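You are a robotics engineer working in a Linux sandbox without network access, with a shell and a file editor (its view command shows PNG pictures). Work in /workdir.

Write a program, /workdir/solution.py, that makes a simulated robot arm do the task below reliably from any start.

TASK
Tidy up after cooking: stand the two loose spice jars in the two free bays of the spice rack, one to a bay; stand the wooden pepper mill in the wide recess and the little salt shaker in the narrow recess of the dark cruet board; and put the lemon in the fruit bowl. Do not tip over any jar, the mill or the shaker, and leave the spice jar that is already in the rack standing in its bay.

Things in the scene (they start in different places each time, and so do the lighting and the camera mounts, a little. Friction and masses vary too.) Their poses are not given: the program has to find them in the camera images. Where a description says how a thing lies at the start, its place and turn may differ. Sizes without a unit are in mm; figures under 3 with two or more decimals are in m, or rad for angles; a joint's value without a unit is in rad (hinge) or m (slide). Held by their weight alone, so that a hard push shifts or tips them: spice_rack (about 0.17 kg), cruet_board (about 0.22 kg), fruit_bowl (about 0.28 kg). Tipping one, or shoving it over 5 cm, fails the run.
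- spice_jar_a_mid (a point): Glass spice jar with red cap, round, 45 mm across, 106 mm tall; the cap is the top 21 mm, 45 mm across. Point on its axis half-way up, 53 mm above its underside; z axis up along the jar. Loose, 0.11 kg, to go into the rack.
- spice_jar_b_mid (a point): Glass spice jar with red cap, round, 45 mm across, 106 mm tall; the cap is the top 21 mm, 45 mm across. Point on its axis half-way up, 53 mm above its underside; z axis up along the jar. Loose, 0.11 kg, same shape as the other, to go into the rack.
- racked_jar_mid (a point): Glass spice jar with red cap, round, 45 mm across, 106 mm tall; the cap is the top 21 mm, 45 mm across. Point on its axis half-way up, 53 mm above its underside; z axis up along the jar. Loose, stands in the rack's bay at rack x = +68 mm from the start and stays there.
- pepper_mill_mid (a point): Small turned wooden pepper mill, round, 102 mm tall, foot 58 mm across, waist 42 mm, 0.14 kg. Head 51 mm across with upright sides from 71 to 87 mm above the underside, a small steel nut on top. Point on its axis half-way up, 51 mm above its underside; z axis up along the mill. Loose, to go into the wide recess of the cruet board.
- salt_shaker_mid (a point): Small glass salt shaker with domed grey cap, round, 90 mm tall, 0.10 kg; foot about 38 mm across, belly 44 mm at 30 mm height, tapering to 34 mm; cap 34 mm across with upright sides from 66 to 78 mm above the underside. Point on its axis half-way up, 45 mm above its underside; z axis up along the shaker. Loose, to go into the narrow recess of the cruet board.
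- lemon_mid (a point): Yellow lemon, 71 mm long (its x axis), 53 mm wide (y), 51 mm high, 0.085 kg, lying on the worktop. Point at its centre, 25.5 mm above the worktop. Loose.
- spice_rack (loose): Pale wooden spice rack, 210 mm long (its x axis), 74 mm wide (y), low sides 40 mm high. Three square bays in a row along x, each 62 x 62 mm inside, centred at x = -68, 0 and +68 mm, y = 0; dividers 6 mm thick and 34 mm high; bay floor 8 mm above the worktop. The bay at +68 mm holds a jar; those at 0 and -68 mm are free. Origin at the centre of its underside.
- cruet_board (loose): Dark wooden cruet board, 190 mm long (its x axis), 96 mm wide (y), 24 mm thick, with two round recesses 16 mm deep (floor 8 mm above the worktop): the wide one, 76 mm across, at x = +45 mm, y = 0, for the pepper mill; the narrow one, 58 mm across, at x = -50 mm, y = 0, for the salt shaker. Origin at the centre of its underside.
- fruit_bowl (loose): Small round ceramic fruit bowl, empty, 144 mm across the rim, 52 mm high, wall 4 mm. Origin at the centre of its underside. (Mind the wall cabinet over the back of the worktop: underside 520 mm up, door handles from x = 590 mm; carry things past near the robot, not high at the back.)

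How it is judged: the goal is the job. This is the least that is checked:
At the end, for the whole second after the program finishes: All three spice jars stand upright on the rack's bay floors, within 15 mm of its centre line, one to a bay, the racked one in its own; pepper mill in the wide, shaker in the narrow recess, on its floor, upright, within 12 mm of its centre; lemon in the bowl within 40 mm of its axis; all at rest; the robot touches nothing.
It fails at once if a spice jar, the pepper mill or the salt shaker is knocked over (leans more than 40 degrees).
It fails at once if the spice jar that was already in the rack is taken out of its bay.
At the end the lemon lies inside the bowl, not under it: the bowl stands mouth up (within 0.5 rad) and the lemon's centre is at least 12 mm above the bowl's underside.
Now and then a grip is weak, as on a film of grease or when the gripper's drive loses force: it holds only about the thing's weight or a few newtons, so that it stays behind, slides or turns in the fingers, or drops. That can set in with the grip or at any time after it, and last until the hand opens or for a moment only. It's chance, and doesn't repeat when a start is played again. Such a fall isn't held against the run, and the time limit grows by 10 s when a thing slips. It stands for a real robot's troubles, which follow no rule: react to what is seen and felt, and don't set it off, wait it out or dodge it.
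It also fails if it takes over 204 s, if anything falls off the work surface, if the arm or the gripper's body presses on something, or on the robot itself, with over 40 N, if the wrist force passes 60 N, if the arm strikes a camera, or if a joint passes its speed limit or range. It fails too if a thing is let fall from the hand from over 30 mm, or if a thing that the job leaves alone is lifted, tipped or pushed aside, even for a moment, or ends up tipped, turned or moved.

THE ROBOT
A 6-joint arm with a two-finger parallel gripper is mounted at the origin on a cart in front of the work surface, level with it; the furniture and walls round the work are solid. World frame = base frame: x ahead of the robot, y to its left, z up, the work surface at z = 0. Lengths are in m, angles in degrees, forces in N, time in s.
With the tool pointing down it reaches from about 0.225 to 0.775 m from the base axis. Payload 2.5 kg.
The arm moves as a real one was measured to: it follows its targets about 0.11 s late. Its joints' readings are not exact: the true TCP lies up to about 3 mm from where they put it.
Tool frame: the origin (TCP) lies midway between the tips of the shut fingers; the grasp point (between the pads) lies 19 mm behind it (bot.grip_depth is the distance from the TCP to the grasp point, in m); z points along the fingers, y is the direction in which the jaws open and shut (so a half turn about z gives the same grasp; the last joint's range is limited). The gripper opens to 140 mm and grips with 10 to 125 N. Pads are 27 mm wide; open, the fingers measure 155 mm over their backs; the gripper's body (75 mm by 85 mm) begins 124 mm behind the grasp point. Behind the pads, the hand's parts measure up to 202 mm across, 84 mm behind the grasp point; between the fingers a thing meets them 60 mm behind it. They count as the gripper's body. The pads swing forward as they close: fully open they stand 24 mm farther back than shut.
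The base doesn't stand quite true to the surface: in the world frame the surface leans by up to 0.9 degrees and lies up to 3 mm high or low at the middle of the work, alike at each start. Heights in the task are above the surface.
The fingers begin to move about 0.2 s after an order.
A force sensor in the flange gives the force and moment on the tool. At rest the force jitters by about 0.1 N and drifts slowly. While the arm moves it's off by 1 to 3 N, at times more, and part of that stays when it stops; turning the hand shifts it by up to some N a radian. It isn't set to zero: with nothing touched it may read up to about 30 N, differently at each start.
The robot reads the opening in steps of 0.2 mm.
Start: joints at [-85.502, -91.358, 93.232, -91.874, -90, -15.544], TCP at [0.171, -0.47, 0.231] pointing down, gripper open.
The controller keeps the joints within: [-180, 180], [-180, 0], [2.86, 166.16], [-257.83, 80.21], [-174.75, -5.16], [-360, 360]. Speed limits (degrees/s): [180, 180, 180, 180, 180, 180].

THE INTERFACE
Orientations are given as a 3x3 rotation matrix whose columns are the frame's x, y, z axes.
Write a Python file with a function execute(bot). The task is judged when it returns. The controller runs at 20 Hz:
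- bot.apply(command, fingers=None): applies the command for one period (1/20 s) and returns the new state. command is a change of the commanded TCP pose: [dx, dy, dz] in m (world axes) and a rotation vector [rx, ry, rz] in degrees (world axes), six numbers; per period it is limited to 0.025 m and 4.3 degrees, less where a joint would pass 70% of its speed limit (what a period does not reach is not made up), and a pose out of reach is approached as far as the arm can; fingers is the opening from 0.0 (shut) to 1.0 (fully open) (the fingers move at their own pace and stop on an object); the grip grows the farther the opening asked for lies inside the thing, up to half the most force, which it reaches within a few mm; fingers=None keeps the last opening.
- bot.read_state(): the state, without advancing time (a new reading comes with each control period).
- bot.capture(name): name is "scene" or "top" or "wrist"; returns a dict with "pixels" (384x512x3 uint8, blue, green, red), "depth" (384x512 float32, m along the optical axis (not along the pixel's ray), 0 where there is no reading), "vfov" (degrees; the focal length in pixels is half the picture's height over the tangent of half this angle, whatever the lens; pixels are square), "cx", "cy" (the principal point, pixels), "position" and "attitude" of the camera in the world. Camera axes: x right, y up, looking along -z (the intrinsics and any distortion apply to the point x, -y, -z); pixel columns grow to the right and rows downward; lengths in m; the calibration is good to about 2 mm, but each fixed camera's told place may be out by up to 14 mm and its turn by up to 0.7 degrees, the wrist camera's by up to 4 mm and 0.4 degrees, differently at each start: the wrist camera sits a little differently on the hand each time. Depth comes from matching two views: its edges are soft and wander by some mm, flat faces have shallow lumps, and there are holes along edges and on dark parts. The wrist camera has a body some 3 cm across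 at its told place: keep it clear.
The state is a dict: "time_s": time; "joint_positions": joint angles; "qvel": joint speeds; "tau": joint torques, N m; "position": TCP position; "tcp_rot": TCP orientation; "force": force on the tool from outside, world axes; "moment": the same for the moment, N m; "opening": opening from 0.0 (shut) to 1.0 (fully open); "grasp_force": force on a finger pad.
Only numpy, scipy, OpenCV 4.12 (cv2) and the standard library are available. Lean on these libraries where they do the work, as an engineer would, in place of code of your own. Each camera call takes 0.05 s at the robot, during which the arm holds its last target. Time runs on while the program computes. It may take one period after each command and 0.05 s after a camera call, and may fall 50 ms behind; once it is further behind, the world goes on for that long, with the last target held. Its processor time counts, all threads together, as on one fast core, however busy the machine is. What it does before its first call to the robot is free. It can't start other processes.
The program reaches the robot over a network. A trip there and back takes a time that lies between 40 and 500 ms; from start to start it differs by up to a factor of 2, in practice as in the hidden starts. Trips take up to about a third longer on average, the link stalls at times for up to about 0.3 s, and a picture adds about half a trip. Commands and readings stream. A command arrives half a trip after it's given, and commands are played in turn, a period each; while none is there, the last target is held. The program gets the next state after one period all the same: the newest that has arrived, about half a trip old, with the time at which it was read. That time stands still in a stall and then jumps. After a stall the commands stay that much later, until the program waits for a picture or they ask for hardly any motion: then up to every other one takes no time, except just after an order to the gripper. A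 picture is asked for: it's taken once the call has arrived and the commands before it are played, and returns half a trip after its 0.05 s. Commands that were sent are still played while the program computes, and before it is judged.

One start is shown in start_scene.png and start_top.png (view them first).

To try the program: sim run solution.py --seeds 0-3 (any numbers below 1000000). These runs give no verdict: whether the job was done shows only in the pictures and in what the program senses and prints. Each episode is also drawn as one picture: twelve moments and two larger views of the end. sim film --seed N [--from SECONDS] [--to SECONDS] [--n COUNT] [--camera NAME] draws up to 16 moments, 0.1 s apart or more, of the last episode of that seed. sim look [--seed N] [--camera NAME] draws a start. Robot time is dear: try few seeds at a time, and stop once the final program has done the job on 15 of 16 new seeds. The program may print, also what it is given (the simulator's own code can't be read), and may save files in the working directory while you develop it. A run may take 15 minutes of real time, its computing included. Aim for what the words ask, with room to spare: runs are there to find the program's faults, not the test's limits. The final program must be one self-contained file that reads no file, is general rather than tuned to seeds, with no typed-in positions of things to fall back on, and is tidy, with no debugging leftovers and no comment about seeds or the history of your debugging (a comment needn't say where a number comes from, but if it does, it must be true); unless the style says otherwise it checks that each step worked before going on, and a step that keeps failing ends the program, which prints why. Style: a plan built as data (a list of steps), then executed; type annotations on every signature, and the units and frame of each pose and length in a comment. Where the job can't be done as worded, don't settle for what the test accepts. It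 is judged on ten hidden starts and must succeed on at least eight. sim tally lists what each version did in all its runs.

View /workdir/start_scene.png

View /workdir/start_top.png

```bash
cd /workdir; ls -la; sim --help; sim run --help; sim look --help; sim film --help; nproc; python3 -V
```

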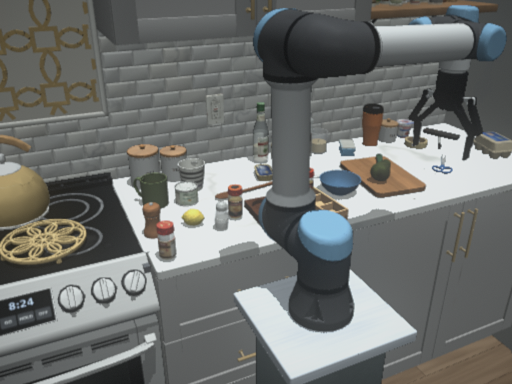

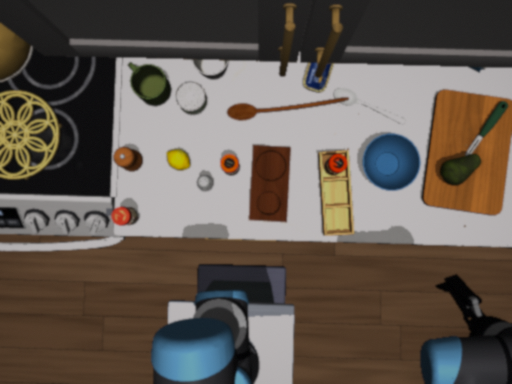

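```text
total 488
drwxr-xr-x  3 agent agent   4096 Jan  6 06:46 .
drwxr-xr-x 23 root  root    4096 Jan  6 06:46 ..
drwxr-xr-x  2 agent agent   4096 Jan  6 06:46 pics
-rw-r--r--  1 agent agent 253436 Jan  1  1970 start_scene.png
-rw-r--r--  1 agent agent 230280 Jan  1  1970 start_top.png
usage: sim [-h] {run,look,film,tally} ...

positional arguments:
  {run,look,film,tally}

options:
  -h, --help            show this help message and exit
usage: sim run [-h] [--seeds SEEDS] [--film] program

positional arguments:
  program

options:
  -h, --help     show this help message and exit
  --seeds SEEDS
  --film
usage: sim look [-h] [--seed SEED] [--camera CAMERA]

options:
  -h, --help       show this help message and exit
  --seed SEED
  --camera CAMERA
usage: sim film [-h] [--seed SEED] [--from START] [--to STOP] [--n N]
                [--camera CAMERA]

options:
  -h, --help       show this help message and exit
  --seed SEED
  --from START
  --to STOP
  --n N
  --camera CAMERA
4
Python 3.13.15
```

```bash
cd /workdir; for s in 1 2 3 4 5 6 7 8; do sim look --seed $s --camera top; done; sim look --seed 1 --camera wrist; sim look --seed 1; ls pics; sim tally; python3 -c "import cv2,scipy,matplotlib"
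```

```text
picture: /workdir/pics/look_1.png
picture: /workdir/pics/look_2.png
picture: /workdir/pics/look_3.png
picture: /workdir/pics/look_4.png
picture: /workdir/pics/look_5.png
picture: /workdir/pics/look_6.png
picture: /workdir/pics/look_7.png
picture: /workdir/pics/look_8.png
picture: /workdir/pics/look_9.png
picture: /workdir/pics/look_10.png
look_1.png
look_10.png
look_2.png
look_3.png
look_4.png
look_5.png
look_6.png
look_7.png
look_8.png
look_9.png
no runs yet
Traceback (most recent call last):
  File "<string>", line 1, in <module>
    import cv2,scipy,matplotlib
ModuleNotFoundError: No module named 'matplotlib'
```

```bash
cd /workdir; python3 -c "
import cv2,numpy as np
I=[cv2.imread(f'pics/look_{i}.png') for i in range(1,11)]
print([i.shape for i in I])
I=[cv2.resize(i,(640,480)) for i in I]
cv2.imwrite('m.png',np.vstack([np.hstack([x[:330] for x in I[k:k+2]]) for k in range(0,8,2)]))
cv2.imwrite('m2.png',np.hstack(I[8:]))
"
```

View /workdir/m.png

View /workdir/m2.png

```text
[(384, 512, 3), (384, 512, 3), (384, 512, 3), (384, 512, 3), (384, 512, 3), (384, 512, 3), (384, 512, 3), (384, 512, 3), (384, 512, 3), (384, 512, 3)]
```

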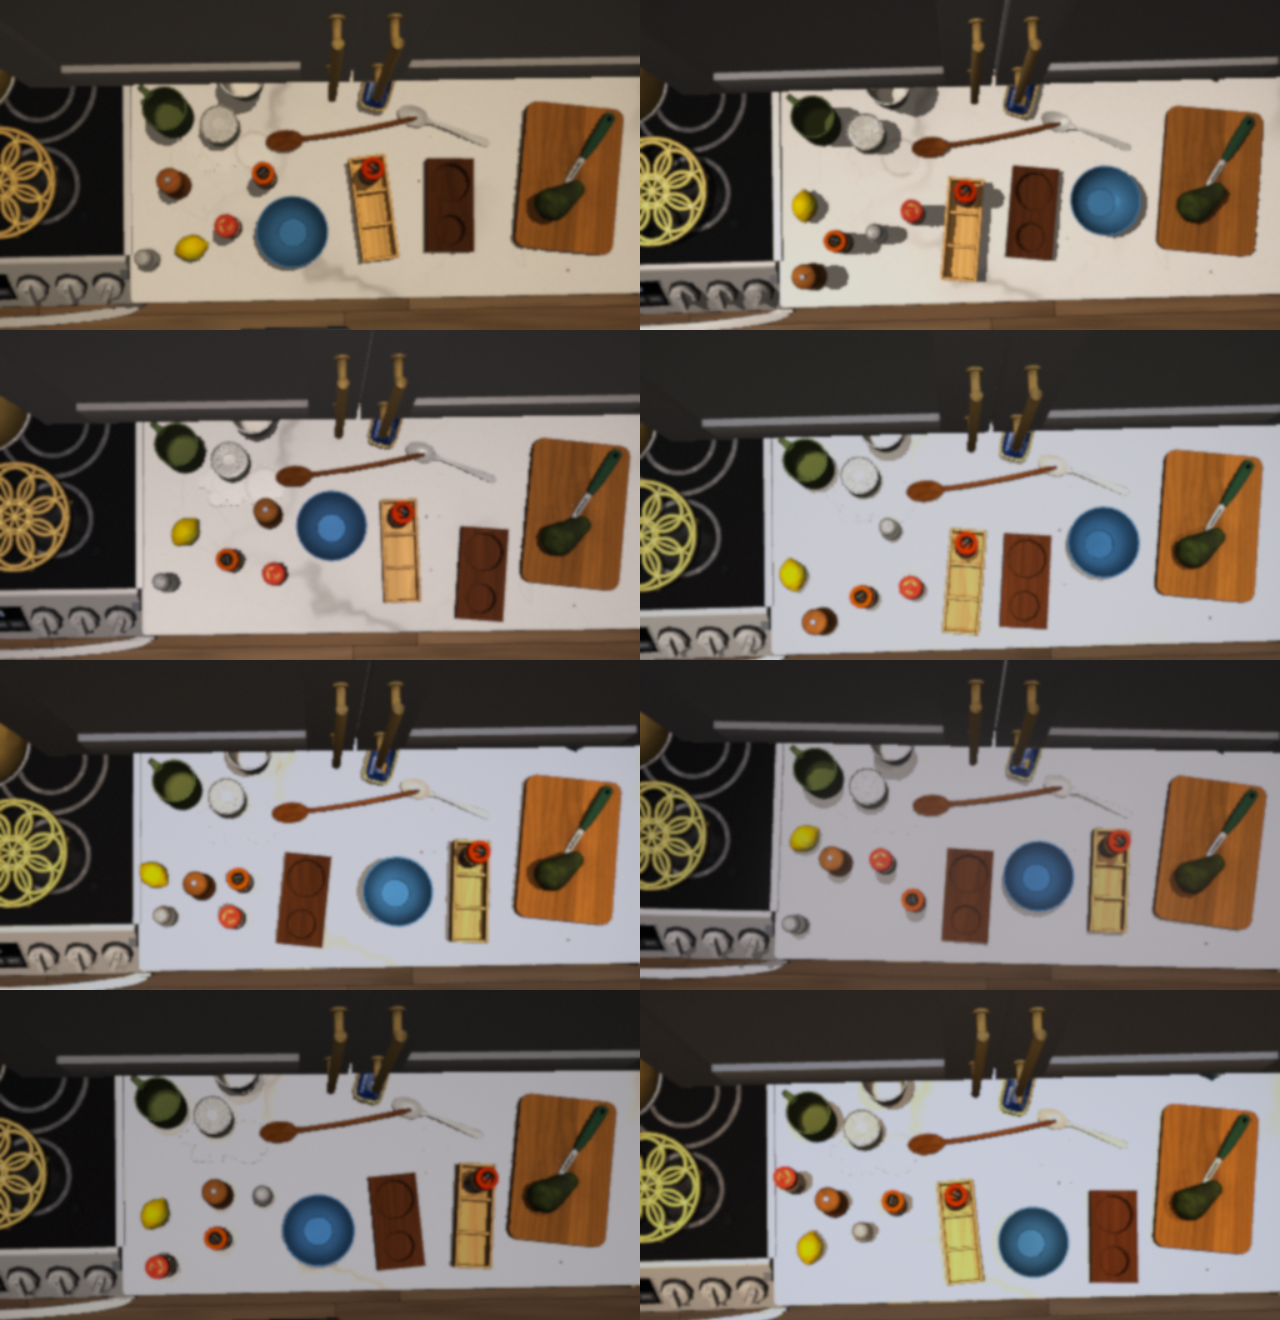

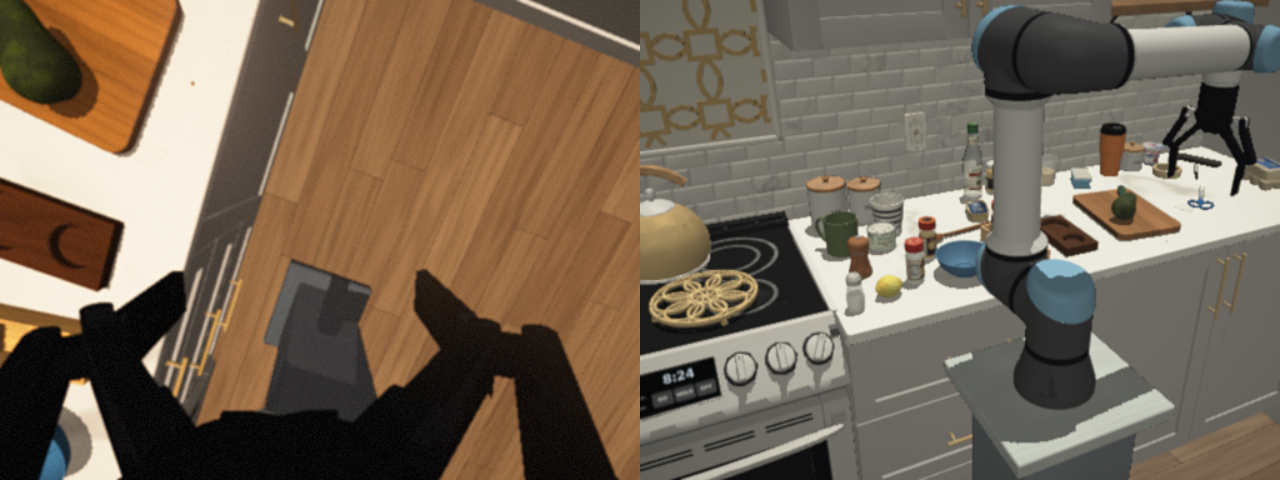

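```bash
cd /workdir; mkdir -p dev; cat > dev/p0.py <<'E'
import numpy as np, pickle
def execute(bot):
    np.set_printoptions(precision=4,suppress=True)
    s=bot.read_state(); print(s, bot.grip_depth)
    D={}
    for n in ("top","scene","wrist"):
        c=bot.capture(n); D[n]=c
        print(n,{k:v for k,v in c.items() if k not in("pixels","depth")}, bot.read_state()["time_s"])
    D['s']=s
    pickle.dump(D,open("/workdir/dev/d0.pkl","wb"))
E
sim run dev/p0.py --seeds 1
```

```text
seed 1: ran (2.17 s)
  peaks (forces smoothed over 0.04 s; joint_speed as a share of its limit): {'wrist_N': 0.02, 'joint_speed': 0.0}
  printed:
    {'time_s': 0.0, 'joint_positions': array([-85.5023, -91.3581,  93.2317, -91.8738, -90.0002, -15.5441]), 'qvel': array([-0.0143, -0.0033, -0.028 , -0.0142,  0.0572,  0.0545]), 'tau': array([  0.2208, -22.5842, -23.673 ,  -2.6697,   0.0538,   0.037 ]), 'position': array([ 0.1714, -0.4697,  0.2312]), 'tcp_rot': array([[ 0.3427, -0.9394, -0.    ],
           [-0.9394, -0.3427, -0.    ],
           [ 0.    ,  0.    , -1.    ]]), 'force': array([ 1.2363, -9.2193, -4.0086]), 'moment': array([0.0254, 0.0012, 0.015 ]), 'grasp_force': 0.0, 'opening': 0.9995571428571428} 0.0188
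    top {'vfov': 39.20704765887973, 'cx': 255.66479851503325, 'cy': 186.35600647252508, 'position': array([ 0.3997, -0.0599,  1.3717]), 'attitude': array([[-0.019 ,  0.9994, -0.0272],
           [-0.9998, -0.0189,  0.0028],
           [ 0.0023,  0.0272,  0.9996]])} 0.2167
    scene {'vfov': 42.46894557121872, 'cx': 264.23656844442417, 'cy': 192.89154987224663, 'position': array([-0.7451,  0.5264,  0.7503]), 'attitude': array([[-0.4284,  0.4095, -0.8055],
           [-0.9036, -0.1984,  0.3797],
           [-0.0044,  0.8905,  0.455 ]])} 0.5
    wrist {'vfov': 69.84560101675963, 'cx': 252.27254560633892, 'cy': 194.7496176563641, 'position': array([ 0.1897, -0.5397,  0.4544]), 'attitude': array([[-0.9395,  0.3346,  0.0735],
           [-0.3426, -0.9175, -0.2023],
           [-0.0003, -0.2152,  0.9766]])} 0.7917
1 run
```

```bash
cd /workdir; cat > dev/v.py <<'E'
import numpy as np,cv2,pickle
def cloud(c):
    h,w=c['depth'].shape; f=h/2/np.tan(np.radians(c['vfov'])/2)
    v,u=np.mgrid[:h,:w]; d=c['depth']
    P=np.stack([(u-c['cx'])/f*d,-(v-c['cy'])/f*d,-d],-1)
    return P@c['attitude'].T+c['position']
def hm(c,lo=-0.01,hi=0.12):
    P=cloud(c); z=np.clip((P[...,2]-lo)/(hi-lo),0,1)
    im=cv2.applyColorMap((z*255).astype(np.uint8),cv2.COLORMAP_TURBO); im[c['depth']==0]=0
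    return im
E
python3 -c "
import sys;sys.path.insert(0,'dev')
from v import *
D=pickle.load(open('dev/d0.pkl','rb'))
cv2.imwrite('m.png',np.vstack([np.hstack([D[n]['pixels'],hm(D[n])]) for n in ('top','scene','wrist')]))
s=D['s'];c=D['wrist'];R=s['tcp_rot']
print(R.T@(c['position']-s['position']),R.T@c['attitude'])
P=cloud(D['top'])
for uv in [(110,240),(110,70),(500,235),(130,180),(360,165),(175,100),(135,90),(228,112),(420,160)]: print(uv,P[uv[1],uv[0]])
"; ls pics
```

View /workdir/m.png

```text
[ 0.07206722  0.00676872 -0.22321232] [[-1.43115435e-04  9.76559553e-01  2.15247345e-01]
 [ 9.99999956e-01  8.41677205e-05  2.83026197e-04]
 [ 2.58275058e-04  2.15247376e-01 -9.76559522e-01]]
(110, 240) [ 0.30749065  0.30979303 -0.00562214]
(110, 70) [0.73483694 0.29580714 0.02802358]
(500, 235) [ 0.39966099 -0.05990998  1.3716534 ]
(130, 180) [ 0.45951876  0.25726012 -0.00698219]
(360, 165) [ 0.48558317 -0.32820998  0.01276837]
(175, 100) [0.65262362 0.13134253 0.04709677]
(135, 90) [ 0.68942718  0.24019946 -0.00107285]
(228, 112) [0.62793787 0.00317596 0.00220583]
(420, 160) [ 0.49529502 -0.47982688  0.01385849]
look_1.png
look_10.png
look_2.png
look_3.png
look_4.png
look_5.png
look_6.png
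look_7.png
look_8.png
look_9.png
```

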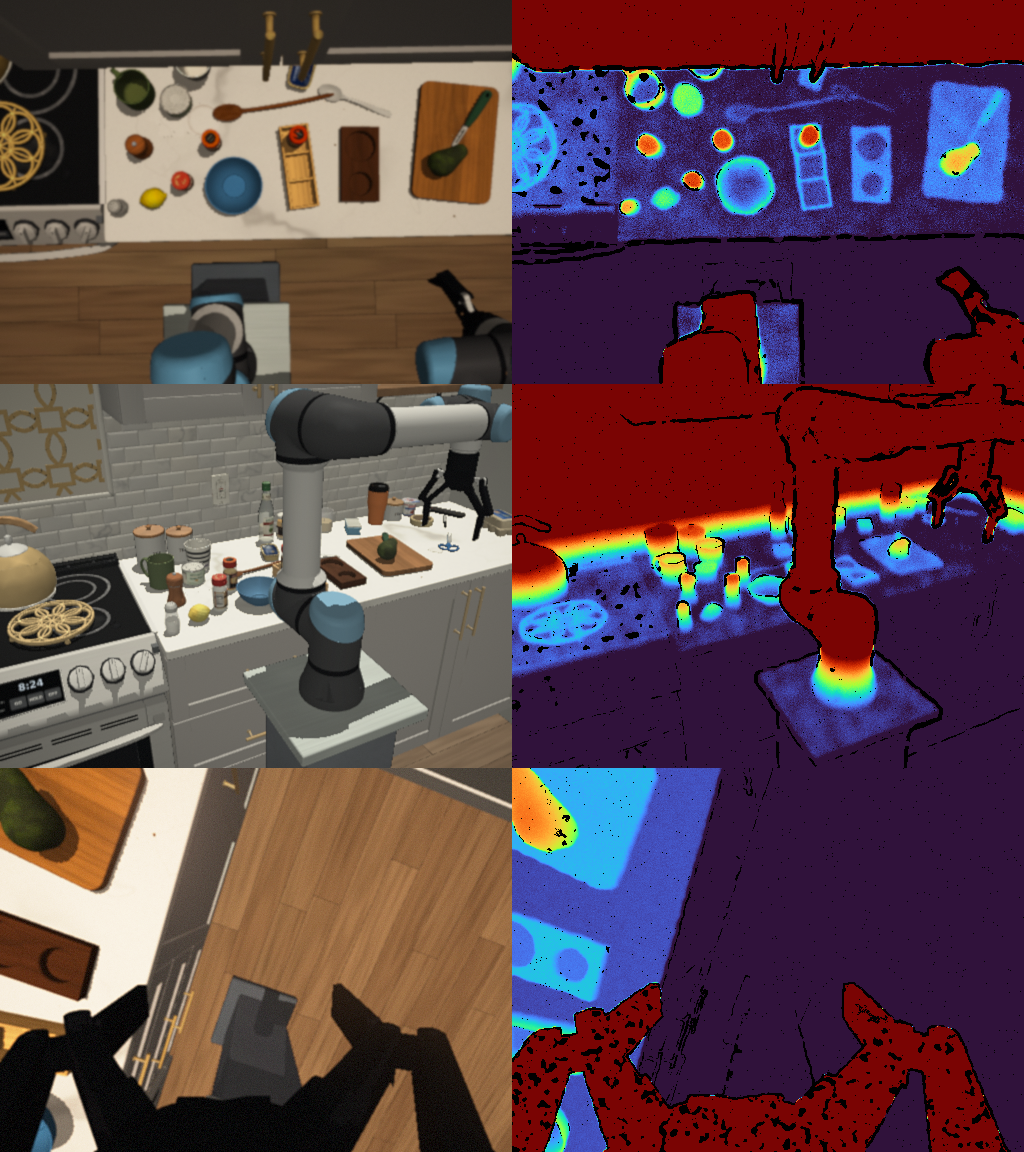

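```bash
cd /workdir; python3 -c "
import sys;sys.path.insert(0,'dev')
from v import *
D=pickle.load(open('dev/d0.pkl','rb'))
for n in ('top','scene'):
  P=cloud(D[n])[D[n]['depth']>0]
  for z0 in (0.45,0.5,0.55,0.6,0.65,0.7):
    o=[]
    for y in np.arange(-0.4,0.45,0.05):
      m=(P[:,2]>z0)&(P[:,2]<z0+.05)&(abs(P[:,1]-y)<.025)&(P[:,0]>0.45)
      o.append('%.3f'%np.percentile(P[m,0],3) if m.sum()>3 else '  -  ')
    print(n,z0,*o)
"
cat > dev/p1.py <<'E'
import numpy as np, pickle
from scipy.spatial.transform import Rotation as Ro
def execute(bot):
    np.set_printoptions(precision=4,suppress=True)
    s=bot.read_state()
    cur=[s['position'].copy(),np.degrees(np.arctan2(s['tcp_rot'][1,0],s['tcp_rot'][0,0]))]
    L=[];D={}
    def ap(c,f=None):
        s=bot.apply(c,f);L.append((cur[0].copy(),cur[1],s));return s
    def mv(p,yaw,f=None):
        p=np.array(p);p0,y0=cur[0].copy(),cur[1]
        n=int(max(np.linalg.norm(p-p0)/0.012,abs(yaw-y0)/3.5,4)*1.57)+1
        for k in range(1,n+1):
            u=.5-.5*np.cos(np.pi*k/n)
            q=p0+(p-p0)*u;y=y0+(yaw-y0)*u
            c=[*(q-cur[0]),0,0,y-cur[1]];cur[:]=q,y
            ap(c,f)
        for k in range(6):ap([0]*6)
    def cap(k,n='wrist'):
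        c=bot.capture(n);s=ap([0]*6);c['s']=s;D[k]=c
        print(k,s['time_s'],s['position']-cur[0],s['force'],s['opening'],s['tcp_rot'].T@(c['position']-s['position']))
    cap('top','top')
    mv((.38,-.28,.18),0);cap('a')
    mv((.38,-.05,.18),0);cap('b')
    mv((.38,.2,.18),0);cap('c')
    mv((.45,.2,.18),90);cap('d')
    mv((.48,.2,.18),180);cap('e')
    mv((.35,.25,.22),0)
    for o in (1,.6,.4,.3,0):
        for k in range(25):ap([0]*6,o)
        cap('o%s'%o);cap('s%s'%o,'scene')
    pickle.dump((D,L),open("/workdir/dev/d1.pkl","wb"))
E
sim run dev/p1.py --seeds 2
```

```text
top 0.45 0.622   -   0.622 0.625 0.623   -   0.621 0.623 0.624   -   0.623   -     -   0.623 0.624 0.636   -  
top 0.5 0.613 0.615 0.615 0.614 0.616 0.614 0.612 0.615 0.615 0.615 0.615 0.615 0.616 0.616 0.616   -     -  
top 0.55 0.614 0.615 0.616 0.615 0.616 0.600 0.583 0.614 0.615 0.616 0.616 0.615 0.615 0.615 0.614   -     -  
top 0.6 0.625 0.625 0.624 0.625 0.624 0.582 0.581 0.614 0.624 0.624 0.623 0.625 0.624 0.613 0.614   -     -  
top 0.65 0.625 0.625 0.625 0.626 0.624 0.580 0.579 0.609 0.624 0.624 0.624 0.624 0.624 0.615   -     -     -  
top 0.7 0.626 0.625 0.625 0.625 0.624 0.580 0.578 0.616 0.625 0.625 0.624 0.625 0.626 0.618   -     -     -  
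scene 0.45   -     -     -   0.921 0.875 0.657 0.537 0.802 0.912 0.928 0.923 0.799 0.741 0.931 0.950 0.954 0.954
scene 0.5   -     -     -     -     -   0.621 0.618 0.625 0.626 0.624 0.625 0.626 0.625 0.625 0.630 0.954 0.952
scene 0.55 0.618 0.612 0.616 0.602 0.607 0.588 0.594 0.626 0.627 0.626 0.627 0.628 0.627 0.627 0.631 0.954 0.953
scene 0.6   -     -     -     -     -     -     -   0.626 0.632 0.634 0.634 0.631 0.629 0.625 0.630   -     -  
scene 0.65   -     -     -     -     -     -     -     -     -     -     -     -     -     -     -     -     -  
scene 0.7   -     -     -     -     -     -     -     -     -     -     -     -     -     -     -     -     -  
seed 2: ran (27.62 s)
  peaks (forces smoothed over 0.04 s; joint_speed as a share of its limit): {'wrist_N': 0.64, 'joint_speed': 0.41}
  printed:
    top 0.2417 [-0. -0.  0.] [ -0.2186  -3.2053 -13.4151] 0.9995571428571428 [-0.2983 -0.345  -1.1783]
    a 2.75 [-0. -0.  0.] [ -0.5363  -0.7805 -13.7177] 0.9995571428571428 [ 0.0721  0.0068 -0.2232]
    b 4.9167 [-0. -0.  0.] [ -0.3247  -0.6505 -12.7934] 0.9995571428571428 [ 0.0721  0.0068 -0.2232]
    c 7.175 [-0.  0.  0.] [ -0.2151  -0.5809 -13.3593] 0.9995571428571428 [ 0.0721  0.0068 -0.2232]
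    d 9.8417 [-0. -0.  0.] [ -4.9291  -1.2519 -12.8898] 0.9995571428571428 [ 0.0721  0.0068 -0.2232]
    e 12.5 [-0. -0.  0.] [ -4.2913  -4.4441 -14.1349] 0.9995571428571428 [ 0.0721  0.0068 -0.2232]
    o1 18.4167 [-0. -0. -0.] [ -0.9224  -1.7808 -13.8773] 0.9995571428571428 [ 0.0721  0.0068 -0.2232]
    s1 18.7167 [-0. -0.  0.] [ -0.6913  -1.237  -13.9431] 0.9995571428571428 [-1.1219 -0.2618 -0.5362]
    o0.6 20.2833 [-0. -0.  0.] [ -0.9216  -1.2146 -14.2277] 0.5999714285714285 [ 0.0721  0.0068 -0.2232]
    s0.6 20.5833 [-0.  0.  0.] [ -0.7003  -1.1475 -13.7854] 0.5999714285714285 [-1.1219 -0.2618 -0.5362]
    o0.4 22.15 [-0. -0.  0.] [ -0.7051  -1.0492 -13.9237] 0.3995857142857142 [ 0.0721  0.0068 -0.2232]
    s0.4 22.45 [-0. -0.  0.] [ -0.6664  -0.7296 -13.7553] 0.3995857142857142 [-1.1219 -0.2618 -0.5362]
    o0.3 24.0167 [-0. -0.  0.] [ -0.6972  -1.11   -13.7955] 0.29998571428571424 [ 0.0721  0.0068 -0.2232]
    s0.3 24.3167 [-0. -0.  0.] [ -0.8014  -1.2608 -13.9131] 0.29998571428571424 [-1.1219 -0.2618 -0.5361]
    o0 25.875 [-0. -0.  0.] [ -0.8279  -1.4602 -13.5578] 0.0 [ 0.0721  0.0068 -0.2232]
    s0 26.1833 [-0. -0.  0.] [ -0.8944  -1.1936 -13.7549] 0.0 [-1.1219 -0.2618 -0.5362]
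seed 2 drawn, picture: /workdir/pics/film_2_2.png
1 run
```

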